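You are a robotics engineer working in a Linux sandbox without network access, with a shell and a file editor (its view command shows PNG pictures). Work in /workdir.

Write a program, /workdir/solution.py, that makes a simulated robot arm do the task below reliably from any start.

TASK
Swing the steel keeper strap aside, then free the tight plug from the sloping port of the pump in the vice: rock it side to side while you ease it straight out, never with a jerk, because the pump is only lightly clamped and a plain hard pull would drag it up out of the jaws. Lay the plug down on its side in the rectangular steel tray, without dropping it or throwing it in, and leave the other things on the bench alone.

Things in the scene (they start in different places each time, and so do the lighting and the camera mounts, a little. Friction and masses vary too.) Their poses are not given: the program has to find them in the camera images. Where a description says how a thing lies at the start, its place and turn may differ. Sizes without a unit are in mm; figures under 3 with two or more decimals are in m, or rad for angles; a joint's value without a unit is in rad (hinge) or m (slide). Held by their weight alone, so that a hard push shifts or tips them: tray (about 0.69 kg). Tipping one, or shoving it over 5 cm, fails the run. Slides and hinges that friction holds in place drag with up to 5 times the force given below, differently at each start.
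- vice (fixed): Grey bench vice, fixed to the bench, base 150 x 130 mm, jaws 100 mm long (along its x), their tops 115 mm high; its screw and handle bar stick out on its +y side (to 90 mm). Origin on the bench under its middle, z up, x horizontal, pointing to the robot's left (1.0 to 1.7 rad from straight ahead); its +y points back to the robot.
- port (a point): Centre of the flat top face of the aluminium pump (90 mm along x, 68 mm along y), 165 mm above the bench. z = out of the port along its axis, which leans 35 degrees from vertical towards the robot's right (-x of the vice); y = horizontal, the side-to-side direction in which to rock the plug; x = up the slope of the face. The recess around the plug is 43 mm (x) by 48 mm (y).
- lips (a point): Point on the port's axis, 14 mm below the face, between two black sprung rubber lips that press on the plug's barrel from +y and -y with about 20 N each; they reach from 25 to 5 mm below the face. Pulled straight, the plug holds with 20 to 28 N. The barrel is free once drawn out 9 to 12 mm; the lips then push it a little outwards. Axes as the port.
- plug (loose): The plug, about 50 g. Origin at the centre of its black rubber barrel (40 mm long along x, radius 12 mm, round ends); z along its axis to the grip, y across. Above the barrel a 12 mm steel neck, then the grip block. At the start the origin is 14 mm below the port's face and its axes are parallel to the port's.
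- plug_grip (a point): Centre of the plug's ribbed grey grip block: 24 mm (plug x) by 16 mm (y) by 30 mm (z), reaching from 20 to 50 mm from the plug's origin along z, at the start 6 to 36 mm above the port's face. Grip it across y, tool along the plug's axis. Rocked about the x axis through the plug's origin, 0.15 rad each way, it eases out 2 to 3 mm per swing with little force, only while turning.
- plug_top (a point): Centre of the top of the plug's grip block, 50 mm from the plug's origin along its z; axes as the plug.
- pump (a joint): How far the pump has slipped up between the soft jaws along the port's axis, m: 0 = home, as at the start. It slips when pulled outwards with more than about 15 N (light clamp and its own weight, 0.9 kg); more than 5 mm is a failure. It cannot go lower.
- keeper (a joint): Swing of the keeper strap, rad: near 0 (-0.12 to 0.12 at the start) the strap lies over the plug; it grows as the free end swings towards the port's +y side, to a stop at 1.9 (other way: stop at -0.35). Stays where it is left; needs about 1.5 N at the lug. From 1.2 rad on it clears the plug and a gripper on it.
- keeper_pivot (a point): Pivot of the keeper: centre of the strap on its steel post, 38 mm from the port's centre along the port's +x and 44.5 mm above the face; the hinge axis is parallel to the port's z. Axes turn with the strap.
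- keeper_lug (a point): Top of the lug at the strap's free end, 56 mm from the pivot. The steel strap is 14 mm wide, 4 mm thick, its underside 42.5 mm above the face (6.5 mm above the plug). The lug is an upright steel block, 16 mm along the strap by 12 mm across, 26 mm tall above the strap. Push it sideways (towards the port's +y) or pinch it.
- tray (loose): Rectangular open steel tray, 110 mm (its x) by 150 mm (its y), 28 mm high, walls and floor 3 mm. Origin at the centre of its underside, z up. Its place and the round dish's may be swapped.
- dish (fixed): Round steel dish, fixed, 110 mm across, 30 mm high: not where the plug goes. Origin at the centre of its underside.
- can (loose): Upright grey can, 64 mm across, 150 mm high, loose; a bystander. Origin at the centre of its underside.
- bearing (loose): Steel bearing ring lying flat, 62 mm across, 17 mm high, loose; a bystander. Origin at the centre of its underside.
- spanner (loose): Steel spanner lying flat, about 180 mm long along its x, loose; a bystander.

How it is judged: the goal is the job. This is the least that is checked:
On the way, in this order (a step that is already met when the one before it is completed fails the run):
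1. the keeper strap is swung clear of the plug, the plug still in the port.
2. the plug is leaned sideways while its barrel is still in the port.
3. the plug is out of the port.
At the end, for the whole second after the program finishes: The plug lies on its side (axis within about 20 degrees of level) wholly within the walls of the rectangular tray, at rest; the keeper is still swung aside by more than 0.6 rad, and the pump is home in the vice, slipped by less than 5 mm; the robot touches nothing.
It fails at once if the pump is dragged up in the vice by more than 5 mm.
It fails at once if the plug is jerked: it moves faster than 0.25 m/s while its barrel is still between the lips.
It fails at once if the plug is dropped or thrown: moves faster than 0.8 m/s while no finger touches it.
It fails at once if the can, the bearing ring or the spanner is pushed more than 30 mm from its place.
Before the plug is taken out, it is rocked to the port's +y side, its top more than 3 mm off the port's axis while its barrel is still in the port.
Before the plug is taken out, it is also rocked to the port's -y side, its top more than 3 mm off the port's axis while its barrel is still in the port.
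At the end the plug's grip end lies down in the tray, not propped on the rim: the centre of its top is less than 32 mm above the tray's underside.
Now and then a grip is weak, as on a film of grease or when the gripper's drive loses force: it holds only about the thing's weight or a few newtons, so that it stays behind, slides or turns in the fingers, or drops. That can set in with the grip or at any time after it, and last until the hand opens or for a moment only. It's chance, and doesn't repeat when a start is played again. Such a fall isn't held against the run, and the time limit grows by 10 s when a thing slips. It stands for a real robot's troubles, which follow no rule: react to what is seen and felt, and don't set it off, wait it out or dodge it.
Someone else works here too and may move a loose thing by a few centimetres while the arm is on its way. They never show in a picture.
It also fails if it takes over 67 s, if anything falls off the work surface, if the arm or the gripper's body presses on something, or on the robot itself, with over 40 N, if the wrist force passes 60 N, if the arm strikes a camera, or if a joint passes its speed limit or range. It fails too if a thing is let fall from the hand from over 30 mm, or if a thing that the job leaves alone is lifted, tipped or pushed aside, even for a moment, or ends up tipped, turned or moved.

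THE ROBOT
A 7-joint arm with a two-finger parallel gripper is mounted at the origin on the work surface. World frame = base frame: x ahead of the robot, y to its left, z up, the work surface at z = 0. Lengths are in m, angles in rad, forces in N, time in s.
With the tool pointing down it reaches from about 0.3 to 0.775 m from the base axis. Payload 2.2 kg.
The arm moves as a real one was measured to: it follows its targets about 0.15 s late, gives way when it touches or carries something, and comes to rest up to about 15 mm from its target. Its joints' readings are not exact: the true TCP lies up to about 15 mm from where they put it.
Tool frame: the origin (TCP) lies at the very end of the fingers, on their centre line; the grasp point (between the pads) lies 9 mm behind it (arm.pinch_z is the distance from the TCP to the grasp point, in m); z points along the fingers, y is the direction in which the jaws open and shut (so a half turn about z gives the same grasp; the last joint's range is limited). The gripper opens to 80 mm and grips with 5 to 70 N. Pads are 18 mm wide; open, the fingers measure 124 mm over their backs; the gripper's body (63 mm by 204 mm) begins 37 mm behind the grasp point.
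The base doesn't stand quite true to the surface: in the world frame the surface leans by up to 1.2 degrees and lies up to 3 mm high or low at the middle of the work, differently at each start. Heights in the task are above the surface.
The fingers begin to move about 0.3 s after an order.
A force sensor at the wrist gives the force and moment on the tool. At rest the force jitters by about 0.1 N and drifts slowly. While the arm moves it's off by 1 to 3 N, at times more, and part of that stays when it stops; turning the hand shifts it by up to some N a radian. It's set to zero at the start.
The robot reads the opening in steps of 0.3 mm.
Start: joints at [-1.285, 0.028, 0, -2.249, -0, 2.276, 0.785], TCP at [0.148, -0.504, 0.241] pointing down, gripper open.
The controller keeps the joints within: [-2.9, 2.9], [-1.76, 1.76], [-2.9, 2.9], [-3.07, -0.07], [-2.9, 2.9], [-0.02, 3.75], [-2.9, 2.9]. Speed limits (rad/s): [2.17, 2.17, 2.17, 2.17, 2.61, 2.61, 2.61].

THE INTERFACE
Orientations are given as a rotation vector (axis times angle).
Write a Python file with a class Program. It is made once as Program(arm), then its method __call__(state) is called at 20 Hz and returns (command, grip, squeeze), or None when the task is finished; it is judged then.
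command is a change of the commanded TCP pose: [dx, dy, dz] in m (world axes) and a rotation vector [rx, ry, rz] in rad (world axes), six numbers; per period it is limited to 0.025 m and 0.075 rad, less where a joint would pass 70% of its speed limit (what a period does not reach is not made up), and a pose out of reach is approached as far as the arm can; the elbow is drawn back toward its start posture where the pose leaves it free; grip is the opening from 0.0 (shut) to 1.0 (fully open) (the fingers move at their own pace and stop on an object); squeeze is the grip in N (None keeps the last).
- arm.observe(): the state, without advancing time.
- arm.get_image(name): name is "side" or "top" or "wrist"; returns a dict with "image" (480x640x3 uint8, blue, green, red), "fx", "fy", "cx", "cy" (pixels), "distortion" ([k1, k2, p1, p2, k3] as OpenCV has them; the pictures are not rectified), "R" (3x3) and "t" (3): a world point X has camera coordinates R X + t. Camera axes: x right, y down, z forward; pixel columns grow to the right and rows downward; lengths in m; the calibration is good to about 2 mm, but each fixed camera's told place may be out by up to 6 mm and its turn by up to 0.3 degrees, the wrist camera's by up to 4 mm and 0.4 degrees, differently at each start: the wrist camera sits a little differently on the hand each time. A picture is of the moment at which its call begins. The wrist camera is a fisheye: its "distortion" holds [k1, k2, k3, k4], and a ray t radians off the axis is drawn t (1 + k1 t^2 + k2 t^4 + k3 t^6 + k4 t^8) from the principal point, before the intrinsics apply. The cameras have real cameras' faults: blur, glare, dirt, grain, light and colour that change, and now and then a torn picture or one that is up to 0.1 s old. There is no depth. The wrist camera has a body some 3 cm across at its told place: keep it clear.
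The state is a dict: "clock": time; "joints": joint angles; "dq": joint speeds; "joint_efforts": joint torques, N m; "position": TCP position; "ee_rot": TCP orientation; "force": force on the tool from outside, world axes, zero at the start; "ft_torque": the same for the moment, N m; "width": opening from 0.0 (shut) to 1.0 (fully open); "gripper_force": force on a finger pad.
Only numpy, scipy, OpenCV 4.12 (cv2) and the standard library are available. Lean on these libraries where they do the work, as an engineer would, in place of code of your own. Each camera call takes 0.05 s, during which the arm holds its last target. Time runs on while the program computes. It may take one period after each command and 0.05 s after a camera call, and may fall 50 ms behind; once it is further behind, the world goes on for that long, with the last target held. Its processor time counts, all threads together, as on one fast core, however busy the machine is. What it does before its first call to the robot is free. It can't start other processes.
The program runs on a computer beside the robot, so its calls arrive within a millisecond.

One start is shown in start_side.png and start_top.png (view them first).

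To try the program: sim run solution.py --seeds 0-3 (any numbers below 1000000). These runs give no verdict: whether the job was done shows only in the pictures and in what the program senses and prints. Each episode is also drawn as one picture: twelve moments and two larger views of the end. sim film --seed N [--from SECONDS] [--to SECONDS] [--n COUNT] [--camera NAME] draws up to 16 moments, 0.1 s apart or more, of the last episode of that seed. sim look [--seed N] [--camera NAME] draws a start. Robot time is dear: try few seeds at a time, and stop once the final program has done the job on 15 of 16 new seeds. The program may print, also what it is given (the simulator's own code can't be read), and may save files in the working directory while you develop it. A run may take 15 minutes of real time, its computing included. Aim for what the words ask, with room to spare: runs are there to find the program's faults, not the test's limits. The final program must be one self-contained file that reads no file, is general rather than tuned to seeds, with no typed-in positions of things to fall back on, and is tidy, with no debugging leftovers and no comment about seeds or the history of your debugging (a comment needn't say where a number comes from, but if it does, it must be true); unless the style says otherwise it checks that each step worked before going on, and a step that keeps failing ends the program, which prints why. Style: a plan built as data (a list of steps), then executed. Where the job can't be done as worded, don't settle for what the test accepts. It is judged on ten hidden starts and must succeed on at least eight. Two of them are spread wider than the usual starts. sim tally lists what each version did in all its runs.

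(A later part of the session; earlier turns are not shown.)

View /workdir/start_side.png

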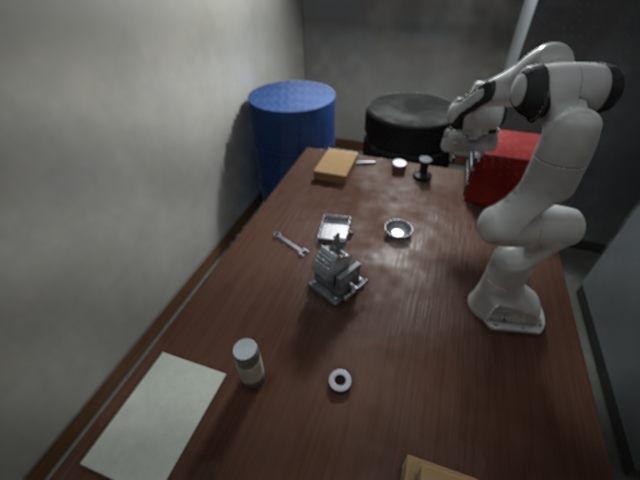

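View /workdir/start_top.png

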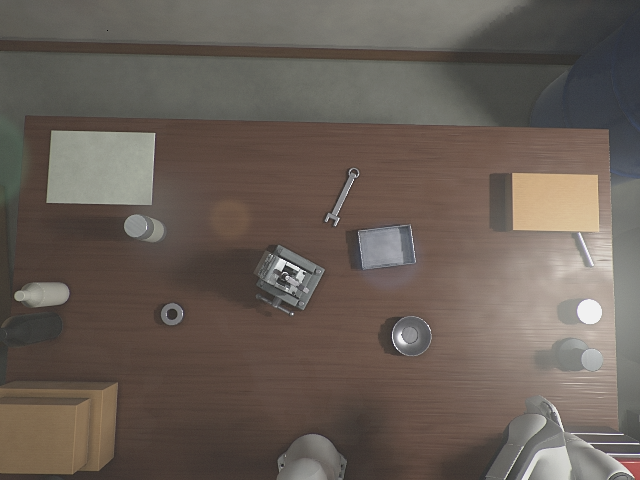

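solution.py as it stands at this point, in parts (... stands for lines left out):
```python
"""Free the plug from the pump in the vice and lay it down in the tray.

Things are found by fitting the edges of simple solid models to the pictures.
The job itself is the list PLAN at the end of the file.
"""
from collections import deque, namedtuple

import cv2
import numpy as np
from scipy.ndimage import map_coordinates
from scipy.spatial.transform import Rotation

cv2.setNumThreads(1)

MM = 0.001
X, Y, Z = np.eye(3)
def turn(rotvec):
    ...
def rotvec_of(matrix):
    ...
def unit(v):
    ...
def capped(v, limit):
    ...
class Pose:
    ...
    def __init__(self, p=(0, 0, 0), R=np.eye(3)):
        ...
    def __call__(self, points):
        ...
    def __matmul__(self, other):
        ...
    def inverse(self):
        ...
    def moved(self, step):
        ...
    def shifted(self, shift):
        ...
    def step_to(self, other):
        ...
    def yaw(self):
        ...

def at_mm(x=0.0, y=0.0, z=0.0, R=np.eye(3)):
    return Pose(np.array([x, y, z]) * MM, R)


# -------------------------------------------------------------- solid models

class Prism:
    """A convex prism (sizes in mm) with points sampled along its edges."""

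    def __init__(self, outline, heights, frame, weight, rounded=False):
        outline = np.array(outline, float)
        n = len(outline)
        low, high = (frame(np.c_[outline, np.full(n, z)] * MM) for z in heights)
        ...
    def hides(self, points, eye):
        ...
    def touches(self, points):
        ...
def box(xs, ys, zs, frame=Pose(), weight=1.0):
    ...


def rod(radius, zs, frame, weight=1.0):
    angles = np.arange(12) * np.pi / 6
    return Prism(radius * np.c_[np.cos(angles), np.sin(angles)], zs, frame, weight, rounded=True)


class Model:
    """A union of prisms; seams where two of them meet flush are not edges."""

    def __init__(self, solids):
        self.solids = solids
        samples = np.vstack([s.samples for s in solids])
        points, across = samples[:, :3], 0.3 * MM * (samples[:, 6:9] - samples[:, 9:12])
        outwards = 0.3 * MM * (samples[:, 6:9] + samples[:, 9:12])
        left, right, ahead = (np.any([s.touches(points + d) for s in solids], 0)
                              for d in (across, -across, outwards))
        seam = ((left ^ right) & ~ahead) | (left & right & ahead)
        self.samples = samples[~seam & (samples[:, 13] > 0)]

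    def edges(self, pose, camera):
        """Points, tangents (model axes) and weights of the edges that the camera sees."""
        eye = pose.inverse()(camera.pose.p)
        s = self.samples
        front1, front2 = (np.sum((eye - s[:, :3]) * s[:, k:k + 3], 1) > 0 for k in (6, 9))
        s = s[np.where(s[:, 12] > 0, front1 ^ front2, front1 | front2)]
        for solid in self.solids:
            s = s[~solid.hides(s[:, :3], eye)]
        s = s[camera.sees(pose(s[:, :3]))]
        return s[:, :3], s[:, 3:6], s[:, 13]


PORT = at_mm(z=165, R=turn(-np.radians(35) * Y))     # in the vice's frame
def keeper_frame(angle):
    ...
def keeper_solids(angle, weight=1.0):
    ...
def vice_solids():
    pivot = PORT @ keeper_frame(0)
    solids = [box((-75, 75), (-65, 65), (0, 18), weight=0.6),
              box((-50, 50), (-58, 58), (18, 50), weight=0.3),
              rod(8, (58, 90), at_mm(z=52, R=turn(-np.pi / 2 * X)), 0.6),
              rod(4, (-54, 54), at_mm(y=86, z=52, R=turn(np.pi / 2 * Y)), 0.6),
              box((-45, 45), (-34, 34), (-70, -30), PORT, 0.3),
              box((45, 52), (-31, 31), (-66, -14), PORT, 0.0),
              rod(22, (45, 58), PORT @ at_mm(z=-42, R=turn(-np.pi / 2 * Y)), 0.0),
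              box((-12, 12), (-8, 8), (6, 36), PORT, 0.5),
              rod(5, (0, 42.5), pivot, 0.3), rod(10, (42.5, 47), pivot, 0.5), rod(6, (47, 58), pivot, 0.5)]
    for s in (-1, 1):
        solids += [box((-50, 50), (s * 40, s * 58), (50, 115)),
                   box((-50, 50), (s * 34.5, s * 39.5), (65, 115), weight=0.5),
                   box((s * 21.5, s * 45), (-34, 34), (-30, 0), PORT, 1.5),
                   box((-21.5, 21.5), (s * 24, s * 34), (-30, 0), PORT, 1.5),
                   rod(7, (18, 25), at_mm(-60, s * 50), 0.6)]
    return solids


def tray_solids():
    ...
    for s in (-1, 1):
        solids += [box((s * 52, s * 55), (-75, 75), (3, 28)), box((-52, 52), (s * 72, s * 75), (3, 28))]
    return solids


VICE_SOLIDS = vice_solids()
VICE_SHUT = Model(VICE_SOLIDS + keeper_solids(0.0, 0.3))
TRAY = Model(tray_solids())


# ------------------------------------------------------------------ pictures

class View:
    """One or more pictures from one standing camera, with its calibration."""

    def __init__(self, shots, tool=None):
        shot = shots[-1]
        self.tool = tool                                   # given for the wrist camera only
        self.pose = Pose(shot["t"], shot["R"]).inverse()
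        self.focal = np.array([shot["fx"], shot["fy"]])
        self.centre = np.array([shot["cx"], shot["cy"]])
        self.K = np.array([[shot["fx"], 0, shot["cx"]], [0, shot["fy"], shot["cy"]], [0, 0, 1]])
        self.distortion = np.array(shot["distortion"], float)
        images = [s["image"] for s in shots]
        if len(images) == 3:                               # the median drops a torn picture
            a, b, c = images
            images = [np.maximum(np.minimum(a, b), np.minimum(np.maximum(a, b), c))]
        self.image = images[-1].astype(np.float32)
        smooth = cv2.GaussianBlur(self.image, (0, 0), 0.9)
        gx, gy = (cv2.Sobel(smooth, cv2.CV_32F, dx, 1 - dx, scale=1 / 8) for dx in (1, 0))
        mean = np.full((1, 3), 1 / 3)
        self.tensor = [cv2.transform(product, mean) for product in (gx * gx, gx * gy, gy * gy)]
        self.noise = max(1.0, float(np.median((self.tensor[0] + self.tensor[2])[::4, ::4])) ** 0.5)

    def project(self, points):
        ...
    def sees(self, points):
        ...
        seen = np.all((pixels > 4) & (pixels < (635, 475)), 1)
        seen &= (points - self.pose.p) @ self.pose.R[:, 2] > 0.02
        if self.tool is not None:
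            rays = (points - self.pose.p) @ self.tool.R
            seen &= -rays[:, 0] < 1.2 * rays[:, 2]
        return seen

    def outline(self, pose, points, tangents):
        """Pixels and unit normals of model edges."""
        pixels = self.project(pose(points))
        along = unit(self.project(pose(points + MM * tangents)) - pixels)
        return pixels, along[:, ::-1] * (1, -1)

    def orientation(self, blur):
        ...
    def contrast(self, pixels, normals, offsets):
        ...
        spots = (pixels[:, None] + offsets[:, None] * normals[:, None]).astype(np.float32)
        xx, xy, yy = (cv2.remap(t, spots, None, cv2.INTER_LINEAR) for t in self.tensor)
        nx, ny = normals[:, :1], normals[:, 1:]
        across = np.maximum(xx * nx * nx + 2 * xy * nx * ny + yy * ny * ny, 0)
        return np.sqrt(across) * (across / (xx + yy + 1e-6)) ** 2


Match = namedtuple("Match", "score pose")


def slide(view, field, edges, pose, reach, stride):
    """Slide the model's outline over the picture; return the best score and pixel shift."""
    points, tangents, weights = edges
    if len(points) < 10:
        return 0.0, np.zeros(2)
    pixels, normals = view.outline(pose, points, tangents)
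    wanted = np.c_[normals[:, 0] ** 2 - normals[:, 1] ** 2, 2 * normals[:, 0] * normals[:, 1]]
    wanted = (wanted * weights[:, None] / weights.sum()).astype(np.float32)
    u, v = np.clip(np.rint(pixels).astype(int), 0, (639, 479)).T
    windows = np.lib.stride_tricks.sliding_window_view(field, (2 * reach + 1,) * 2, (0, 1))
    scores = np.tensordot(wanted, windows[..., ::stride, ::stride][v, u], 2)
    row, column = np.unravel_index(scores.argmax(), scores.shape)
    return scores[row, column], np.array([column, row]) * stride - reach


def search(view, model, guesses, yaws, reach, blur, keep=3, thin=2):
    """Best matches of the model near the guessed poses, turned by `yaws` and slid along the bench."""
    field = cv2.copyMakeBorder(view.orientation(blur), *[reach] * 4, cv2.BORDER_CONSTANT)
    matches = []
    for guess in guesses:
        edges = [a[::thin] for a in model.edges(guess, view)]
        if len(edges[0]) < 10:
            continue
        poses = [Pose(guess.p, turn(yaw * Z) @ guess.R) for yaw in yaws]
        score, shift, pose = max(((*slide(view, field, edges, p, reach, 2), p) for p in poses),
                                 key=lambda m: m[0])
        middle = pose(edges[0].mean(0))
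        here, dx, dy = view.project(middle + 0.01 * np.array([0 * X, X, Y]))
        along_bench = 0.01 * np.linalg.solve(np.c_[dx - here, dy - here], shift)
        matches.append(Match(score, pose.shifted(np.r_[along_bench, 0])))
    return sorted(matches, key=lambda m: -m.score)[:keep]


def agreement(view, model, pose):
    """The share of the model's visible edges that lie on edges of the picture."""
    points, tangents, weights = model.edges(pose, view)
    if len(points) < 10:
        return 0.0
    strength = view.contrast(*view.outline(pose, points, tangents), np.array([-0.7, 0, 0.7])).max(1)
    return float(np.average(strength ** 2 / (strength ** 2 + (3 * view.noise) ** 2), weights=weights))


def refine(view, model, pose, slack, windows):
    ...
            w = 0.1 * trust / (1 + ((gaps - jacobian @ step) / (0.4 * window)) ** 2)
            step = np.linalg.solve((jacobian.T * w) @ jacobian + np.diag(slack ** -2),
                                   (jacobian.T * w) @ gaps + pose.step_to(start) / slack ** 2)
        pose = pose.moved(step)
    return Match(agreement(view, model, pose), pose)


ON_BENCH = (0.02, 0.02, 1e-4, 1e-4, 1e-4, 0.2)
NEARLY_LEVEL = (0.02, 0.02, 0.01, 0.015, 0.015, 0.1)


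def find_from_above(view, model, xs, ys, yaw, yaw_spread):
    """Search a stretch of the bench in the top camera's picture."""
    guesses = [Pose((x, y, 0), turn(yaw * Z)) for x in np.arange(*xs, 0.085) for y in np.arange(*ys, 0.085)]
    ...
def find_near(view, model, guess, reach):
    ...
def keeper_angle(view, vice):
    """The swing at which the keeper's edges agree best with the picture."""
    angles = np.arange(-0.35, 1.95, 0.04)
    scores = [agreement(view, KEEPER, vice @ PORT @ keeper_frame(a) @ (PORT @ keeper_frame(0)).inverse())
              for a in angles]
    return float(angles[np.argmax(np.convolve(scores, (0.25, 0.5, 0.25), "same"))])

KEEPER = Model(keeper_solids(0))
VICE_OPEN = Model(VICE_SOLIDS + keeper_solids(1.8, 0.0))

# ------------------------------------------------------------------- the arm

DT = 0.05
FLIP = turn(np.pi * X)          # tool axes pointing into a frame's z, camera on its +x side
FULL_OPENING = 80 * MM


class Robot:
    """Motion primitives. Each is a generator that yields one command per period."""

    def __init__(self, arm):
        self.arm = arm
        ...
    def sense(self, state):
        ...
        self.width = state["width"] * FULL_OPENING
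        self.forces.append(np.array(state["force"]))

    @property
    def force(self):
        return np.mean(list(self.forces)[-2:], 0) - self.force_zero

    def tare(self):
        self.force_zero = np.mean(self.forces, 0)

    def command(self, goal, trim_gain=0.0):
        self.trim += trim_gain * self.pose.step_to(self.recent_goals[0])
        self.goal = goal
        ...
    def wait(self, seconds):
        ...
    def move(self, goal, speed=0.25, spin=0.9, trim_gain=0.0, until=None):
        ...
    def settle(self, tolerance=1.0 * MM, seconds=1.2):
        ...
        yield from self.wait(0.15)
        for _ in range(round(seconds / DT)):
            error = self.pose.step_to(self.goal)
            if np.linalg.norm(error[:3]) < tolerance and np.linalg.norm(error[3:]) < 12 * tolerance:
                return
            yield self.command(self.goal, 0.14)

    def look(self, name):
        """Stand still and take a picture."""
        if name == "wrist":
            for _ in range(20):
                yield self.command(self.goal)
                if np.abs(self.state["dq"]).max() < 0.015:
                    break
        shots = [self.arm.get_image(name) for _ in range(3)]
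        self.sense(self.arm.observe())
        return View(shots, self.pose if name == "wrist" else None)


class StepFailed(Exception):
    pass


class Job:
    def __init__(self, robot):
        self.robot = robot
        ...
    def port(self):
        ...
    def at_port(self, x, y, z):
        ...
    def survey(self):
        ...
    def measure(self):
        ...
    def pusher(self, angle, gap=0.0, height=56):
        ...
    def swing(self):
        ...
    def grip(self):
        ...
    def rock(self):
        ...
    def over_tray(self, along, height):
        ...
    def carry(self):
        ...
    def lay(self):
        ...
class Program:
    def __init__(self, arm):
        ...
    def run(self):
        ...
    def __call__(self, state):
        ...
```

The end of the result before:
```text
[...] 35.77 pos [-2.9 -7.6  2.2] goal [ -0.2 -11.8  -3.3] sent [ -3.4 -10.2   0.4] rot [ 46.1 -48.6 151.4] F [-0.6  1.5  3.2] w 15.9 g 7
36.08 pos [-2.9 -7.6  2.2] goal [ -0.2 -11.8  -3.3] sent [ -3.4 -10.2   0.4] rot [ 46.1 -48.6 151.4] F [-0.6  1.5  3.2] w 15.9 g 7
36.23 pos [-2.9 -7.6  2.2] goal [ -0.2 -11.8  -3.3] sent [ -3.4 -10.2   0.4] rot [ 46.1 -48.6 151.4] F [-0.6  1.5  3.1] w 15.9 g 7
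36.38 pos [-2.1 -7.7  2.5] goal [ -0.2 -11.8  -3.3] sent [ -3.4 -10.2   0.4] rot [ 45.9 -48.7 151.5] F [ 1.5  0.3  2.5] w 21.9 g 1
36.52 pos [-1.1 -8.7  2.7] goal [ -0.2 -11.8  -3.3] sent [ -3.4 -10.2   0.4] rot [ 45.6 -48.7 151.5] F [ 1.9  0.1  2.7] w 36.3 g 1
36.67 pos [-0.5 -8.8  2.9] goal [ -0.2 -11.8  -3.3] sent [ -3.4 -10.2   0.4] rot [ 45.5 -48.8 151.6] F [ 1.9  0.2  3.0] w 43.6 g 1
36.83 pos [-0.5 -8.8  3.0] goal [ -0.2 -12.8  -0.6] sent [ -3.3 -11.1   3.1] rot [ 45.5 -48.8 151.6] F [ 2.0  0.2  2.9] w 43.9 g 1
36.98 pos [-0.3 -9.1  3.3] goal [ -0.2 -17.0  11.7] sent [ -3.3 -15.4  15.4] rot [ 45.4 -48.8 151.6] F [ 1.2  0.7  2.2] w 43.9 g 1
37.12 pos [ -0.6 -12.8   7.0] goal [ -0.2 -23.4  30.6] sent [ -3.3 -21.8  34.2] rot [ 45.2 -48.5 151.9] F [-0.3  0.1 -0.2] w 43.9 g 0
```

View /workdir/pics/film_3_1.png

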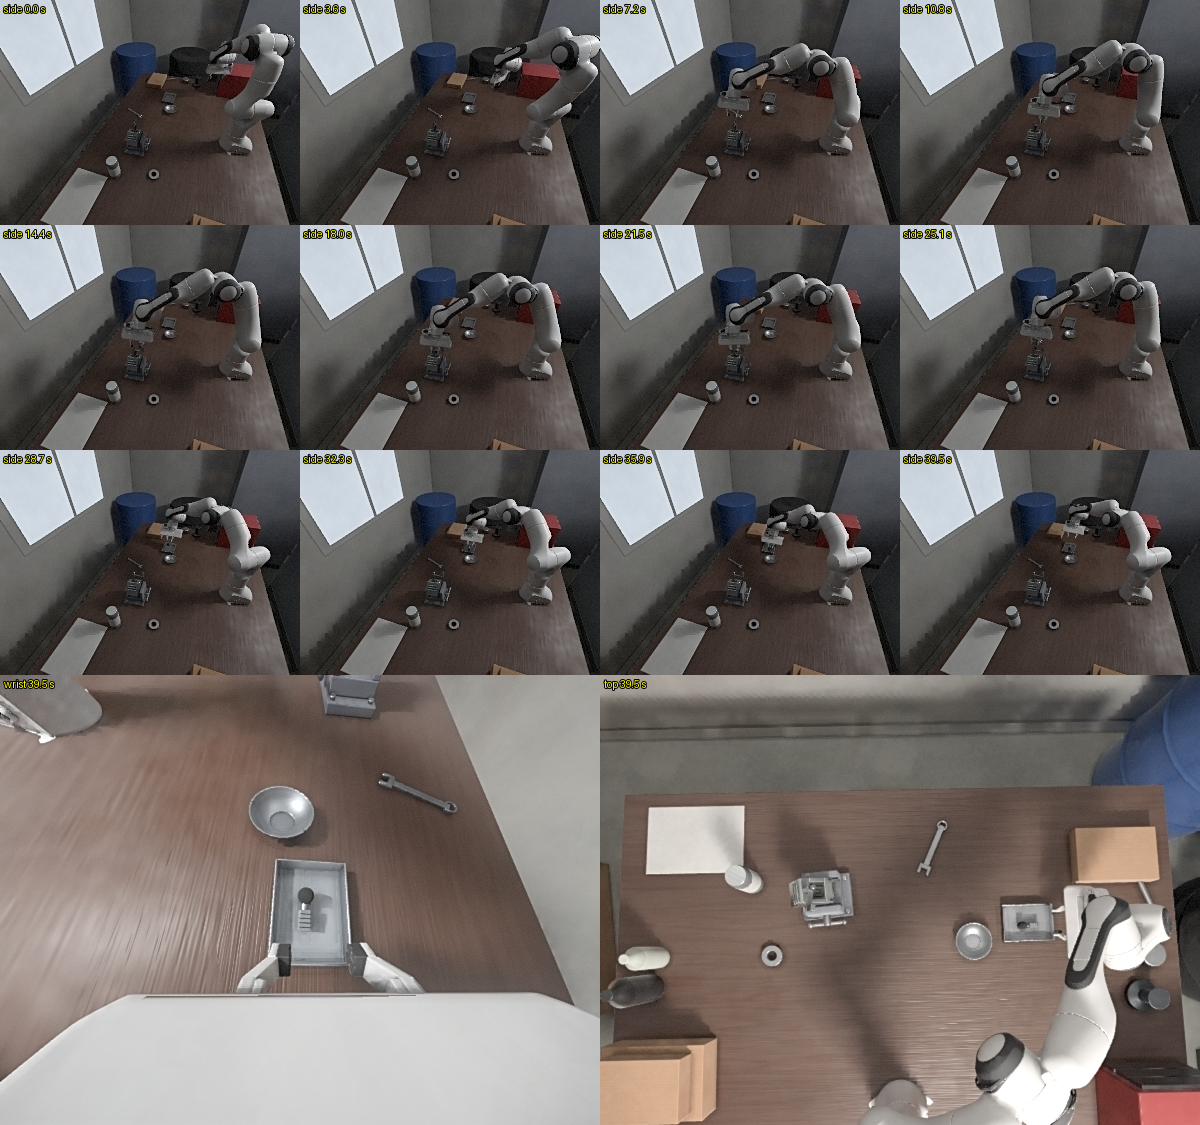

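```bash
cd /workdir; python3 - <<'E'
s=open('vision.py').read()
a=s.index('class Prism:');b=s.index('class Model:')
s=s[:a]+'''class Solid:
    """The convex hull of some corners (mm, in `frame`), with points sampled along its edges.

    A sample is a row: point, tangent, both face normals, whether the edge is smooth, weight.
    """

    def __init__(self, corners, frame, weight):
        hull = ConvexHull(frame(np.array(corners) * MM))
        self.planes = np.unique(hull.equations.round(7), axis=0)
        normals, rows = hull.equations[:, :3], []
        for i, neighbours in enumerate(hull.neighbors):
            for k, j in enumerate(neighbours):
                flatness = normals[i] @ normals[j]
                if i < j and flatness < 0.9999:
                    a, b = hull.points[np.delete(hull.simplices[i], k)]
                    count = max(1, round(np.linalg.norm(b - a) / (3.5 * MM)))
                    rest = np.r_[unit(b - a), normals[i], normals[j], flatness > 0.7, weight]
                    rows += [np.r_[a + (b - a) * (n + 0.5) / count, rest] for n in range(count)]
        self.samples = np.array(rows)

    def outside(self, points):
        """How far each point lies outside each face."""
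        return points @ self.planes[:, :3].T + self.planes[:, 3]

    def hides(self, points, eye):
        rate = (eye - points) @ self.planes[:, :3].T + 1e-12
        crossing = -(self.outside(points) + 0.05 * MM) / rate
        return np.where(rate < 0, crossing, 0).max(1) < np.where(rate > 0, crossing, 1).min(1)


def box(xs, ys, zs, frame=Pose(), weight=1.0):
    return Solid(list(product(xs, ys, zs)), frame, weight)


def rod(radius, zs, frame=Pose(), weight=1.0):
    return Solid([(radius * np.cos(a), radius * np.sin(a), z)
                  for a, z in product(np.arange(12) * np.pi / 6, zs)], frame, weight)


def capsule(radius, half_span, weight=1.0):
    """A round-ended barrel along x."""
    return Solid([(end * (half_span + radius * np.sin(b)),
                   radius * np.cos(b) * np.cos(a), radius * np.cos(b) * np.sin(a))
                  for end, a, b in product((-1, 1), np.arange(14) * np.pi / 7, np.arange(4) * np.pi / 7)],
                 Pose(), weight)


'''+s[b:]
s=s.replace('from scipy.ndimage import map_coordinates','from scipy.spatial import ConvexHull').replace('namedtuple\n\nimport','namedtuple\nfrom itertools import product\n\nimport')
s=s.replace('cv2.transform(product, mean) for product in','cv2.transform(term, mean) for term in').replace('union of prisms','union of solids')
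s=s.replace('''(np.any([s.touches(points + d) for s in solids], 0)
                              for d in (across, -across, outwards))''','''(self.clearance(points + d) < 0.01 * MM for d in (across, -across, outwards))''')
s=s.replace('''    def edges(self, pose, camera):''','''    def clearance(self, points):
        """A lower bound on each point's distance from the model, negative inside."""
        return np.min([s.outside(points).max(1) for s in self.solids], 0)

    def edges(self, pose, camera):''')
s=s.replace("              box((-12, 12), (-8, 8), (6, 36), PORT, 0.5),\n","              box((-12, 12), (-8, 8), (6, 36), PORT, 0.2),\n")
s=s.replace('''TRAY = Model(tray_solids())
''','''VICE_OPEN = Model(VICE_SOLIDS + keeper_solids(1.8, 0.0))
KEEPER = Model(keeper_solids(0.0))
TRAY = Model(tray_solids())
BARREL_RADIUS, BARREL_HALF_SPAN = 12, 8              # mm; the span is between its ends' centres
PLUG = Model([capsule(BARREL_RADIUS, BARREL_HALF_SPAN, 2.0), rod(5, (10, 20), weight=0.5),
              box((-12, 12), (-8, 8), (20, 50))])
PLUG_GRIP, PLUG_TOP = 35 * MM * Z, 50 * MM * Z
''')
s=s[:s.index('def search(')]+'''def search(view, model, guesses, yaws, reach, blur, keep, plane=np.eye(3)):
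    """Best matches near the guessed poses, turned by `yaws` and slid along the plane's x and y."""
    field = cv2.copyMakeBorder(view.orientation(blur), *[reach] * 4, cv2.BORDER_CONSTANT)
    stride, matches = round(1.5 * blur), []
    for guess in guesses:
        edges = model.edges(guess, view)
        if len(edges[0]) < 20:
            continue
        edges = [a[::1 + len(a) // 250] for a in edges]
        poses = [Pose(guess.p, turn(yaw * Z) @ guess.R) for yaw in yaws]
        score, shift, pose = max(((*slide(view, field, edges, p, reach, stride), p) for p in poses),
                                 key=lambda m: m[0])
        middle = pose(edges[0].mean(0))
        here, dx, dy = view.project(middle + 0.01 * np.array([0 * X, plane[:, 0], plane[:, 1]]))
        per_pixel = 0.01 * plane[:, :2] @ np.linalg.pinv(np.c_[dx - here, dy - here])
        for _ in range(3):
            pose = pose.shifted(per_pixel @ (here + shift - view.project(pose(edges[0].mean(0)))[0]))
        matches.append(Match(score, pose))
    return sorted(matches, key=lambda m: -m.score)[:keep]


'''+s[s.index('def agreement('):s.index('ON_BENCH =')]+'''def best(matches):
    return max(matches, key=lambda m: m.score, default=Match(0.0, None))


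# ------------------------------------------------------------ finding things

ON_BENCH = (0.02, 0.02, 1e-4, 1e-4, 1e-4, 0.2)
NEARLY_LEVEL = (0.02, 0.02, 0.01, 0.015, 0.015, 0.1)
LOOSE = (0.003, 0.003, 0.003, 0.1, 0.1, 0.1)


def find_on_bench(view, model, spots, yaw, yaw_spread):
    """Search the bench around each of the spots, which lie up to 85 mm apart."""
    near = view.tool is not None
    matches = search(view, model, [Pose(spot, turn(yaw * Z)) for spot in spots],
                     np.arange(-yaw_spread, yaw_spread + 0.01, 0.12),
                     reach=48 if near else 18, blur=2.5 if near else 1.2, keep=4)
    windows = (7, 6, 5, 4, 3, 3) if near else (3, 2.5, 2)
    return best(refine(view, model, m.pose, NEARLY_LEVEL if near else ON_BENCH, windows) for m in matches)


def find_near(view, model, guess, reach, yaws=(-0.07, 0, 0.07)):
    """Fit the model in a wrist picture, within `reach` pixels of a guess."""
    guesses = [guess.shifted(dz * Z) for dz in (-0.012, 0, 0.012)]
    return best(refine(view, model, m.pose, NEARLY_LEVEL, (7, 6, 5, 4, 4, 3, 3, 2.5, 2.5))
                for m in search(view, model, guesses, yaws, reach, blur=2.0, keep=3))


def keeper_angle(view, vice):
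    """The swing at which the keeper's edges agree best with the picture."""
    angles = np.arange(-0.35, 1.95, 0.04)
    from_shut = (PORT @ keeper_frame(0)).inverse()
    scores = [agreement(view, KEEPER, vice @ PORT @ keeper_frame(a) @ from_shut) for a in angles]
    return float(angles[np.argmax(np.convolve(scores, (0.25, 0.5, 0.25), "same"))])


def barrel_darkness(view, plug):
    """From 0 to 1: how much darker the picture is inside the barrel's outline than just outside."""
    points = PLUG.edges(plug, view)[0]
    rim = points[points[:, 2] < 10 * MM]
    if len(rim) < 8:
        return 0.0
    inside, outside = (view.brightness(plug(rim * scale)) for scale in (0.7, 1.3))
    return float(np.mean(np.clip(2 * (1 - inside / (outside + 1)), 0, 1)))


def find_plug(view, guesses, reach, plane=np.eye(3), keep=5):
    """The best plug near any of the guesses, judged by its edges and its black barrel."""
    fits = [refine(view, PLUG, m.pose, LOOSE, (6, 5, 4, 3, 3, 2.5))
            for m in search(view, PLUG, guesses, (0,), reach, 1.6, keep, plane)]
    return best(Match(m.score * (0.5 + 0.5 * barrel_darkness(view, m.pose)), m.pose) for m in fits)


def find_lying_plug(view, centre, radius, blobs):
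    """Search the level through `centre` for the plug: dark blobs first, then its resting poses."""
    cell = 2 * MM
    ticks = np.arange(-radius, radius, cell)
    grid = centre + np.stack(np.meshgrid(ticks, ticks, [14 * MM], indexing="ij"), -1).reshape(-1, 3)
    level = np.log(view.brightness(grid) + 10).reshape(len(ticks), -1)
    disc = cv2.getStructuringElement(cv2.MORPH_ELLIPSE, (25, 25))
    dark = cv2.morphologyEx(cv2.GaussianBlur(level, (0, 0), 1), cv2.MORPH_BLACKHAT, disc)
    dark = cv2.GaussianBlur(cv2.erode(dark, np.ones((6, 6))), (0, 0), 2)
    peaks = np.flatnonzero((dark == cv2.dilate(dark, np.ones((13, 13)))).ravel() & view.sees(grid))
    peaks = peaks[np.argsort(-dark.ravel()[peaks])[:blobs]]
    rests = (at_mm(z=-2, R=turn(1.65 * X)), at_mm(z=6, R=turn(1.73 * Y)))   # on a broad or a narrow side
    guesses = [Pose(grid[i], turn(yaw * Z)) @ rest
               for i, yaw, rest in product(peaks, np.arange(24) * np.pi / 12, rests)]
    return find_plug(view, guesses, reach=14, keep=10)
'''
s=s.replace('''    def outline(self''','''    def brightness(self, points):
        u, v = np.clip(np.rint(self.project(points)), 0, (639, 479)).astype(int).T
        return self.image[v, u].max(1)

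    def outline(self''')
s=s.replace('''    if len(points) < 10:
        return 0.0, np.zeros(2)
''','')
open('vision.py','w').write(s)

c=open('control.py').read()
robot=c[c.index('# ------------------------------------------------------------------- the arm'):c.index('class StepFailed')]
robot=robot.replace('''    def look(self''','''    def grip(self, squeeze):
        """Shut the fingers and wait until they have stopped."""
        self.opening, self.squeeze = 0.0, squeeze
        yield from self.wait(0.5)
        for _ in range(12):
            before = self.width
            yield from self.wait(0.1)
            if abs(self.width - before) < 0.5 * MM:
                return

    def release(self, opening):
        self.opening = opening
        for _ in range(30):
            if abs(self.width - opening) < 2 * MM:
                return
            yield self.command(self.goal)

    def feel_down(self, depth, force=2.5):
        """Sink slowly; return whether something pushed back within `depth`."""
        for _ in range(round(depth / MM)):
            yield self.command(self.goal.shifted(-MM * Z))
            if self.force[2] > force:
                return True
        return False

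    def look(self''').replace('''    def tare(self''','''    @property
    def holding(self):
        return self.opening == 0 and self.width > 6 * MM

    def bumped(self):
        return np.linalg.norm(self.force) > 7

    def let_up(self):
        """Stop pressing: aim at where the arm is."""
        self.goal, self.trim = self.pose, np.zeros(6)
        self.recent_goals.extend([self.pose] * 4)

    def tare(self''')
open('control.py','w').write('\n\n'+robot+'''# ----------------------------------------------------------------- the steps

KEEPER_GOAL, KEEPER_CLEAR = 1.8, 1.45       # rad
ROCK_ANGLE, ROCK_PERIOD = 0.19, 2.0         # as commanded; friction in the wrist leaves about 0.15 rad
PULL, PULL_LIMIT = 5.5, 9.0                 # N; the pump slips at about 15 N
FIRM, LIGHT = 40.0, 6.0                     # N; a light grip lets the plug pivot between the pads
OPEN = 46 * MM
LAY_TILT = np.radians(36)                   # more would put the gripper's body on the tray's rim


class StepFailed(Exception):
    """A step's check failed; `resume` names the step to go on with, if not the plan's usual one."""

    def __init__(self, reason, resume=None):
        super().__init__(reason)
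        self.resume = resume


def require(condition, reason, resume=None):
    if not condition:
        raise StepFailed(reason, resume)


def bench_spots(xs, ys):
    return [np.array([x, y, 0]) for x, y in product(np.arange(*xs, 0.085), np.arange(*ys, 0.085))]


class Job:
    """What is known about the scene, and one method for each step of the plan."""

    def __init__(self, robot):
        self.robot = robot
        self.pinch = at_mm(z=-robot.arm.pinch_z / MM)      # the grasp point in the tool's frame
        self.vice = self.tray = None
        self.keeper = 0.0
        self.plug = None                    # last known pose in the world
        self.plug_in_hand = None
        self.disturbed = False              # whether the plug may have left its starting pose
        self.tilt = LAY_TILT

    # Places and looks that several steps use.

    @property
    def port(self):
        return self.vice @ PORT

    def at_port(self, x, y, z):
        return self.port @ at_mm(x, y, z, FLIP)

    def behind_lug(self, angle, gap=0.0, height=58):
        """The tool pose that puts the shut fingers' leading corner `gap` mm behind the lug's side."""
        x, y, _ = keeper_frame(angle)(np.array([-56, -6 - gap, 0]) * MM) / MM
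        return self.at_port(x - 9 * np.tanh(3 * np.sin(angle) + 0.2),
                            y - 14 * np.tanh(2.5 * np.cos(angle) + 0.3), height)

    @property
    def lengthwise(self):
        """The tray's frame with x along its long side."""
        return self.tray @ Pose(R=turn(np.pi / 2 * Z))

    def over_tray(self, along, height):
        return self.lengthwise @ at_mm(along, 0, height, turn(-self.tilt * Y) @ FLIP) @ self.pinch.inverse()

    def tray_spots(self):
        return [s for s in bench_spots((0.30, 0.76), (-0.5, 0.1)) if np.linalg.norm(s - self.vice.p) > 0.16]

    def look_at_vice(self, model, reach):
        view = yield from self.robot.look("wrist")
        match = find_near(view, model, self.vice, reach)
        print('vice', match.score, self.port.step_to(match.pose @ PORT)) #DBG
        require(match.score > 0.3, "the wrist camera does not recognise the vice")
        self.vice = match.pose
        self.keeper = keeper_angle(view, self.vice)
        print('keeper', self.keeper) #DBG
        return view

    def look_at_tray(self, reach):
        view = yield from self.robot.look("wrist")
        match = find_near(view, TRAY, self.tray, reach, np.arange(-0.4, 0.41, 0.1))
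        print('tray', match.score, self.tray.step_to(match.pose)) #DBG
        if match.score < 0.45:
            return None
        self.tray = match.pose
        return view

    def look_in_hand(self, view, pitches):
        """Measure how the plug has slid or turned between the pads."""
        pinch = view.tool @ self.pinch
        held = self.pinch.inverse() @ self.plug_in_hand
        guesses = [pinch @ Pose(R=turn(pitch * Y)) @ held @ at_mm(z=slid)
                   for pitch, slid in product(pitches, (-8, 0, 8))]
        match = find_plug(view, guesses, reach=16, plane=view.pose.R)
        print('in hand', match.score, self.plug_in_hand.step_to(view.tool.inverse() @ match.pose), match.pose.inverse()(pinch.p), match.pose.R[2,2]) #DBG
        if match.score > 0.3:
            self.plug_in_hand = view.tool.inverse() @ match.pose

    def lost_plug(self):
        if self.robot.holding:
            self.plug = self.robot.pose @ self.plug_in_hand
        return not self.robot.holding

    # The steps.

    def survey(self):
        view = yield from self.robot.look("top")
        vice = find_on_bench(view, VICE_SHUT, bench_spots((0.36, 0.80), (-0.14, 0.38)), 1.35, 0.6)
        require(vice.score > 0.35, "no vice in the top picture")
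        self.vice = vice.pose
        tray = find_on_bench(view, TRAY, self.tray_spots(), 0.0, 0.6)
        print('top', vice.score, vice.pose.p, vice.pose.yaw, tray.score, tray.pose.p, tray.pose.yaw) #DBG
        self.tray = tray.pose

    def measure_vice(self):
        r = self.robot
        lookout = self.at_port(-25, -20, 115)
        yield from r.move(lookout.shifted(0.02 * Z), speed=0.3)
        yield from r.move(lookout)
        yield from self.look_at_vice(VICE_SHUT, reach=66)

    def swing_keeper(self):
        r = self.robot
        r.opening = 0.0
        yield from r.move(self.behind_lug(self.keeper, 10, 88))
        yield from r.settle(2 * MM)
        yield from r.release(0.0)
        r.tare()
        blocked = yield from r.move(self.behind_lug(self.keeper, 10), 0.04, trim_gain=0.04, until=r.bumped)
        angle = self.keeper
        if not blocked:
            yield from r.move(self.behind_lug(angle), 0.03, trim_gain=0.08)
            for angle in np.r_[np.arange(angle, KEEPER_GOAL, 0.03), [KEEPER_GOAL] * 6]:
                yield r.command(self.behind_lug(angle), 0.1)
                if np.linalg.norm(r.force) > 20:
                    break
        r.let_up()
        yield from r.move(r.goal.shifted(-6 * MM * (self.port @ keeper_frame(angle)).R[:, 1]))
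        yield from r.move(r.goal.shifted(32 * MM * self.port.R[:, 2]))
        r.opening = OPEN
        yield from r.move(self.at_port(-15, 0, 88))
        yield from self.look_at_vice(VICE_OPEN, reach=18)
        require(self.keeper > KEEPER_CLEAR, f"the keeper stands at only {self.keeper:.2f} rad")

    def grip_plug(self):
        r = self.robot
        yield from r.release(OPEN)
        yield from r.move(self.at_port(0, 0, 72 if self.disturbed else 55), 0.1)
        yield from r.settle(2 * MM)
        view = yield from self.look_at_vice(VICE_OPEN, reach=18)
        self.plug = self.port @ at_mm(z=-14)
        if self.disturbed:
            guesses = [self.plug @ at_mm(z=risen, R=turn(lean * X) @ turn(droop * Y))
                       for (risen, droop), lean in product(((0, 0), (6, 0), (12, 0), (20, 0), (20, -0.3), (20, -0.6)),
                                                           (-0.2, 0, 0.2))]
            match = find_plug(view, guesses, reach=8, plane=self.port.R)
            print('in port', match.score, Pose().step_to(self.plug.inverse() @ match.pose)) #DBG
            if match.score > 0.25:
                self.plug = match.pose
        r.tare()
        grasp = Pose(self.plug(PLUG_GRIP + 2 * MM * Z), self.port.R @ FLIP) @ self.pinch.inverse()
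        blocked = yield from r.move(grasp, 0.045, trim_gain=0.06, until=r.bumped)
        require(not blocked, "the hand met something on its way to the plug")
        yield from r.settle(0.8 * MM)
        r.tare()
        yield from r.grip(FIRM)
        print('grip', r.width, r.force @ self.port.R, r.state['gripper_force']) #DBG
        was_disturbed, self.disturbed = self.disturbed, True
        require(r.holding, "no plug between the fingers", "fetch" if was_disturbed else None)
        require(abs(r.width - 16 * MM) < 3 * MM, "the fingers are not flat on the grip block")
        self.plug_in_hand = grasp.inverse() @ self.plug

    def rock_out(self):
        """Rock about the barrel under a light, force-controlled pull, then lift the plug clear."""
        r = self.robot
        barrel = self.plug_in_hand.p
        centre = Pose(r.goal(barrel), self.port.R)
        hold, start = centre.inverse() @ r.goal, r.pose(barrel)
        give, ripple, pulls = np.zeros(3), np.zeros(2), deque(maxlen=6)
        half_period = round(ROCK_PERIOD / 2 / DT)
        peak = 0 #DBG
        for tick in range(20 * half_period + 1):
            force = r.force @ centre.R
            pulls.append(-force[2])
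            peak = max(peak, pulls[-1]) #DBG
            out = (r.pose(barrel) - start) @ centre.R[:, 2]
            free = out > 17 * MM and max(pulls) < 3
            if self.lost_plug() or (free and tick % half_period == 0 and tick >= 2 * half_period):
                break
            phase = np.pi * tick / half_period
            give[:2] += 0.05 * MM * force[:2]
            give[2] += np.clip(0.08 * (PULL - pulls[-1]), -1.0, 0.4) * MM
            give[2] -= 0.15 * MM * max(0.0, pulls[-1] - PULL_LIMIT)
            # Joint friction makes the pull rise and fall with each swing: learn that and cancel it.
            if tick > half_period and not free:
                felt = phase - 2 * np.pi * 0.22 / ROCK_PERIOD
                ripple += 0.04 * MM * (PULL - pulls[-1]) * np.array([np.cos(felt), np.sin(felt)])
                ripple = capped(ripple, 5 * MM)
            shift = give + Z * (ripple @ (np.cos(phase), np.sin(phase)))
            yield r.command(centre @ Pose(shift, turn(ROCK_ANGLE * np.sin(phase) * X)) @ hold)
        print('rocked', tick * DT, out, 'peak', peak, ripple, r.width) #DBG
        caught = not free
        if free and r.holding:
            caught = yield from r.move(r.goal.shifted((58 * MM - out) * centre.R[:, 2]), 0.035,
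                                       until=lambda: r.bumped() or self.lost_plug())
        if caught:
            r.let_up()
        require(r.holding, "the plug slipped out of the fingers")
        require(not caught, "the plug is still stuck in the port")

    def fetch_plug(self):
        """If the plug is not in the hand, find where it lies and pick it up."""
        r = self.robot
        if r.holding:
            return
        yield from r.wait(DT)
        raise StepFailed("todo")

    def carry_to_tray(self):
        r = self.robot
        yield from r.move(self.over_tray(-65, 135), 0.2, until=self.lost_plug)
        require(r.holding, "the plug fell on the way", "fetch")
        view = yield from self.look_at_tray(reach=120)
        if view is None:
            view = yield from r.look("wrist")
            self.tray = find_on_bench(view, TRAY, self.tray_spots(), 0.0, 0.6).pose
            raise StepFailed("the tray is not where it was")

    def lay_down(self):
        """Stand the barrel on the tray's floor, then let the plug pivot in the fingers until level."""
        r = self.robot
        yield from r.move(self.over_tray(-20, 85), 0.1, until=self.lost_plug)
        view = yield from self.look_at_tray(reach=90)
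        require(not self.lost_plug(), "the plug fell over the tray", "fetch")
        require(view, "the tray has moved")
        self.look_in_hand(view, np.arange(-0.9, 0.91, 0.15))
        plug = self.lengthwise.inverse() @ self.over_tray(0, 0) @ self.plug_in_hand
        foot = min(plug(BARREL_HALF_SPAN * MM * np.array([X, -X])), key=lambda p: p[0])
        swing = max(0.0, np.arctan2(plug.R[2, 2], -plug.R[0, 2])) if self.tilt else 0.0
        touch_height = 3 + BARREL_RADIUS - foot[2] / MM
        yield from r.move(self.over_tray(17, touch_height + 16), 0.08)
        yield from r.settle(2 * MM)
        r.tare()
        touched = yield from r.feel_down(45 * MM)
        print('touch', touch_height, self.tray.inverse()(r.pose(self.pinch.p)), swing) #DBG
        require(not self.lost_plug(), "the plug fell into the tray", "check")
        require(touched, "the tray's floor was not felt")
        r.squeeze = LIGHT
        yield from r.wait(0.3)
        path = [-turn(-a * Y) @ foot - BARREL_RADIUS * MM * a * X for a in np.arange(0, swing + 0.01, 0.022)]
        lowest = r.pose.p[2] + path[-1][2] - path[0][2]
        for step in np.diff(path, axis=0):
            yield r.command(r.goal.shifted(self.lengthwise.R @ step + 0.08 * MM * (r.force[2] - 2.5) * Z))
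            if r.pose.p[2] < lowest + 2 * MM or np.linalg.norm(r.force) > 12:
                break
        yield from r.wait(0.3)
        print('laid', r.pose.p[2] - lowest, r.force) #DBG
        self.look_in_hand((yield from r.look("wrist")), np.arange(0, swing + 0.4, 0.15))
        yield from r.release(r.width + 20 * MM)

    def check_result(self):
        r = self.robot
        yield from r.move(r.goal.shifted(45 * MM * Z), 0.08)
        r.opening = FULL_OPENING
        yield from r.move(self.over_tray(-55, 110), 0.15)
        view = yield from self.look_at_tray(reach=60)
        require(view, "the tray is not to be seen")
        match = find_lying_plug(view, self.tray(3 * MM * Z), 0.1, blobs=2)
        plug = self.tray.inverse() @ match.pose
        print('final', match.score, plug.p, plug(PLUG_TOP), plug.R[2]) #DBG


# ------------------------------------------------------------------ the plan

Step = namedtuple("Step", "name action tries resume")      # `resume`: where to go on after a failure

PLAN = [
    Step("survey", Job.survey, 3, "survey"),
    Step("measure", Job.measure_vice, 3, "measure"),
    Step("swing", Job.swing_keeper, 3, "swing"),
    Step("grip", Job.grip_plug, 4, "grip"),
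    Step("rock", Job.rock_out, 4, "grip"),
    Step("fetch", Job.fetch_plug, 3, "fetch"),
    Step("carry", Job.carry_to_tray, 4, "carry"),
    Step("lay", Job.lay_down, 3, "carry"),
    Step("check", Job.check_result, 3, "fetch"),
]


def execute(plan, job):
    """Run the steps in order, going back after a failure until a step has used up its tries."""
    names = [step.name for step in plan]
    failures = dict.fromkeys(names, 0)
    index = 0
    while index < len(plan):
        step = plan[index]
        print('>', step.name, round(job.robot.state['clock'], 1)) #DBG
        try:
            yield from step.action(job)
            index += 1
        except StepFailed as failure:
            failures[step.name] += 1
            print(f"Step '{step.name}' failed: {failure}.")
            if failures[step.name] >= step.tries:
                print(f"Giving up: step '{step.name}' failed {step.tries} times.")
                return
            index = names.index(failure.resume or step.resume)
    print("Done: the plug lies in the tray.")


class Program:
    def __init__(self, arm):
        self.robot = Robot(arm)
        self.job = Job(self.robot)
        self.commands = execute(PLAN, self.job)

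    def __call__(self, state):
        self.robot.sense(state)
        return next(self.commands, None)
''')
E
cat > go.sh <<'E'
cat vision.py control.py | grep -v '#DBG' > solution.py; cat vision.py control.py hooks.py $2 > dev.py; sim run dev.py --seeds $1 | tee -a all.log
E
bash go.sh 2-5
```

```text
seed 2: ran (38.38 s, 2.58 s of it while the program computed)
  peaks (forces smoothed over 0.04 s; joint_speed as a share of its limit): {'wrist_N': 10.69, 'joint_speed': 0.38}; upsets: ['tray was moved 19 mm at 25.2 s']
  printed:
    LOG d/r217094375.pkl
    > survey 0.0
    top 0.8354533599974832 [0.5603 0.0904 0.    ] 1.0707200470642708 0.8720392486940084 [ 0.5393 -0.1153  0.    ] -0.16486725759118695
    > measure 0.1
    vice 0.7958684511004689 [-0.0056 -0.0087  0.0014  0.0028  0.0004 -0.022 ]
    keeper -0.07000000000000012
    > swing 5.4
    vice 0.7972654122519689 [ 0.0007  0.001   0.0007  0.0028 -0.0001 -0.0018]
    keeper 1.649999999999999
    > grip 12.8
    vice 0.6848027266055838 [-0.0001  0.0003 -0.0001  0.0005 -0.0033 -0.0059]
    keeper 1.649999999999999
    grip 0.015582608695652176 [-0.2     1.6104  0.7031] 39.89897668361664
    > rock 17.4
    rocked 6.0 0.01837952076160572 peak 10.386363842887954 [-0.005   0.0003] 0.015582608695652176
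    > fetch 24.5
    > carry 24.5
    tray 0.5889045343872729 [ 0.0084 -0.0187 -0.001  -0.0009 -0.0006  0.0016]
    > lay 26.9
    tray 0.6577880845180994 [ 0.0015 -0.0001 -0.001   0.0025  0.0008 -0.0233]
    in hand 0.7205393604751185 [ 0.0018 -0.     -0.0059 -0.0141 -0.0167 -0.0222] [-0.0024 -0.0004  0.0311] 0.8093421939554608
    touch 43.675598907118 [-0.0012  0.017   0.0487] 0.9590697467162106
    laid 0.0011436856851438706 [-0.1348 -0.2019  2.7205]
    in hand 0.669401900994362 [ 0.0241  0.0004 -0.0118  0.0151  0.8568 -0.0238] [-0.0029  0.0008  0.0322] 0.09330786896793133
    > check 35.3
    tray 0.6811637449390323 [-0.001  -0.0013 -0.0003  0.004   0.0015 -0.0004]
    final 0.658999875293375 [-0.0011  0.0164  0.0232] [-0.0179 -0.0299  0.0145] [-0.9846 -0.0166 -0.1742]
    Done: the plug lies in the tray.
seed 3: ran (39.96 s, 2.56 s of it while the program computed)
  peaks (forces smoothed over 0.04 s; joint_speed as a share of its limit): {'wrist_N': 12.23, 'joint_speed': 0.46}; upsets: ['tray was moved 25 mm at 26.2 s']
  printed:
    LOG d/r217094436.pkl
    > survey 0.0
    top 0.855218976122175 [ 0.4282  0.1331 -0.    ] 1.4176117513275333 0.9381049724689388 [ 0.5769 -0.3076  0.    ] -0.0016297404443163775
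    > measure 0.1
    vice 0.862964606445214 [-0.0007 -0.0004 -0.0015 -0.0075 -0.0084 -0.0164]
    keeper -0.1100000000000001
    > swing 5.7
    vice 0.879692884788416 [ 0.0008  0.001   0.0006  0.002  -0.0018 -0.0002]
    keeper 1.7699999999999987
    > grip 13.2
    vice 0.7707639560894224 [ 0.0002 -0.0002 -0.0018  0.0043 -0.0107 -0.0084]
    keeper 1.8099999999999987
    grip 0.015582608695652176 [-0.2117  0.4761 -1.0364] 39.945759773254395
    > rock 17.9
    rocked 6.0 0.019138574236088998 peak 11.578826333435183 [-0.0045  0.0023] 0.015582608695652176
    > fetch 25.0
    > carry 25.0
    tray 0.7548219002912777 [-0.0183  0.0141  0.0005 -0.0046  0.0003 -0.0001]
    > lay 28.6
    tray 0.7481577253999211 [ 0.0015  0.001  -0.0007  0.0026 -0.0016  0.0026]
    in hand 0.756802685044636 [ 0.0042 -0.0001 -0.0054 -0.0092 -0.0014 -0.0158] [-0.0043 -0.0003  0.0316] 0.8004046150638109
    touch 42.787987965549206 [-0.0049  0.0178  0.0462] 0.9438335938332229
    laid 0.001835143795347438 [-0.479  -0.4922  2.7833]
    in hand 0.7906380308207427 [ 0.0252  0.0001 -0.0137  0.0192  0.8508 -0.0135] [-0.006   0.0006  0.0339] 0.1185337630071483
    > check 36.9
    tray 0.8400515993430417 [-0.0008 -0.001  -0.0001  0.0009  0.0034 -0.001 ]
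    final 0.795299355152932 [-0.007   0.0215  0.023 ] [-0.0067 -0.0278  0.0146] [-0.9855  0.0166 -0.169 ]
    Done: the plug lies in the tray.
seed 4: ran (38.38 s, 2.52 s of it while the program computed)
  peaks (forces smoothed over 0.04 s; joint_speed as a share of its limit): {'wrist_N': 12.06, 'joint_speed': 0.36}
  printed:
    LOG d/r217094388.pkl
    > survey 0.0
    top 0.8823111373060759 [ 0.6952  0.1342 -0.    ] 1.0525152676689606 0.9282383494767888 [ 0.419  -0.2287  0.    ] -0.021633220408739297
    > measure 0.1
    vice 0.9068426565182666 [ 0.0081 -0.0034  0.0026 -0.0133  0.0166 -0.0015]
    keeper -0.030000000000000138
    > swing 4.6
    vice 0.8782432163097764 [-0.0001  0.0007 -0.0003 -0.0038 -0.0003 -0.0018]
    keeper 1.729999999999999
    > grip 12.0
    vice 0.7606552074492046 [-0.      0.0005  0.     -0.0048 -0.0025 -0.0023]
    keeper 1.729999999999999
    grip 0.015582608695652176 [-0.2792  1.9324  2.3353] 39.992830753326416
    > rock 16.8
    rocked 7.0 0.026232796289000486 peak 11.809584779008262 [-0.0041 -0.002 ] 0.015582608695652176
    > fetch 24.7
    > carry 24.7
    tray 0.7484659020900088 [ 0.003   0.     -0.0017 -0.0048  0.0007 -0.002 ]
    > lay 27.6
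    tray 0.7203200361104327 [-0.0027 -0.0042  0.0099  0.0029  0.0041  0.0064]
    in hand 0.7734854308099265 [ 0.0003  0.0005 -0.0001  0.0008 -0.0038 -0.0294] [-0.0004  0.0006  0.0369] 0.8104185266718319
    touch 49.323530439007094 [-0.0051  0.0179  0.0458] 0.9462464353529615
    laid 0.0018492769767190984 [-0.6908 -0.1751  2.3933]
    in hand 0.7872719615716229 [ 0.0242  0.0005 -0.0115 -0.022   0.7347 -0.024 ] [-0.0012  0.0007  0.0352] 0.2134186480299785
    > check 35.2
    tray 0.8635981689375494 [ 0.0007  0.0005 -0.0036 -0.0024  0.0088  0.0021]
    final 0.8286259106902047 [-0.0064  0.0176  0.0235] [-0.0059 -0.0318  0.0158] [-0.9881 -0.0049 -0.1538]
    Done: the plug lies in the tray.
seed 5: ran (38.81 s, 2.46 s of it while the program computed)
  peaks (forces smoothed over 0.04 s; joint_speed as a share of its limit): {'wrist_N': 11.38, 'joint_speed': 0.37}
  printed:
    LOG d/r217094442.pkl
    > survey 0.0
    top 0.8741622553677484 [0.5073 0.1265 0.    ] 1.20416574344192 0.925467450412531 [ 0.4195 -0.0544  0.    ] -0.12780332538566982
    > measure 0.1
    vice 0.8598403226113396 [ 0.0042 -0.003   0.0026  0.0057  0.0087 -0.021 ]
    keeper 0.0899999999999998
    > swing 5.5
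    vice 0.821378900304877 [0.0007 0.0009 0.0012 0.0014 0.0022 0.0034]
    keeper 1.8099999999999987
    > grip 12.7
    vice 0.7077811185160865 [-0.0002  0.0003  0.0004  0.0039 -0.0008 -0.0064]
    keeper 1.8099999999999987
    grip 0.015582608695652176 [-0.3999  1.3287  0.0533] 39.9475371837616
    > rock 17.3
    rocked 6.0 0.019170302292456455 peak 11.277280825339503 [-0.0049  0.0007] 0.015582608695652176
    > fetch 24.4
    > carry 24.4
    tray 0.6745291934039263 [ 0.0061  0.0007 -0.0113  0.0042  0.0047 -0.0137]
    > lay 26.7
    tray 0.6912156515502419 [-0.0037 -0.0056  0.012   0.0051 -0.0002 -0.0036]
    in hand 0.6468921709326719 [-0.0001  0.0013 -0.0008  0.0029  0.0302 -0.0083] [0.0012 0.0014 0.0362] 0.7819305909663314
    touch 49.236711856767855 [-0.0043  0.016   0.0475] 0.9122587987098304
    laid 0.0018792687831048621 [-0.7518 -0.543   2.9983]
    in hand 0.6496286753094622 [ 0.0257  0.0014 -0.0106 -0.0305  0.8032 -0.0619] [0.0019 0.0027 0.0362] 0.0927435224483625
    > check 35.7
    tray 0.7796581577724911 [-0.001  -0.0012 -0.001   0.0009  0.0028  0.0033]
    final 0.7705766615899003 [0.     0.0167 0.0233] [-0.0018 -0.0325  0.0148] [-0.9852  0.0156 -0.1704]
    Done: the plug lies in the tray.
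seed 2 drawn, picture: /workdir/pics/film_7_2.png
seed 3 drawn, picture: /workdir/pics/film_7_3.png
seed 4 drawn, picture: /workdir/pics/film_7_4.png
seed 5 drawn, picture: /workdir/pics/film_7_5.png
4 run
```

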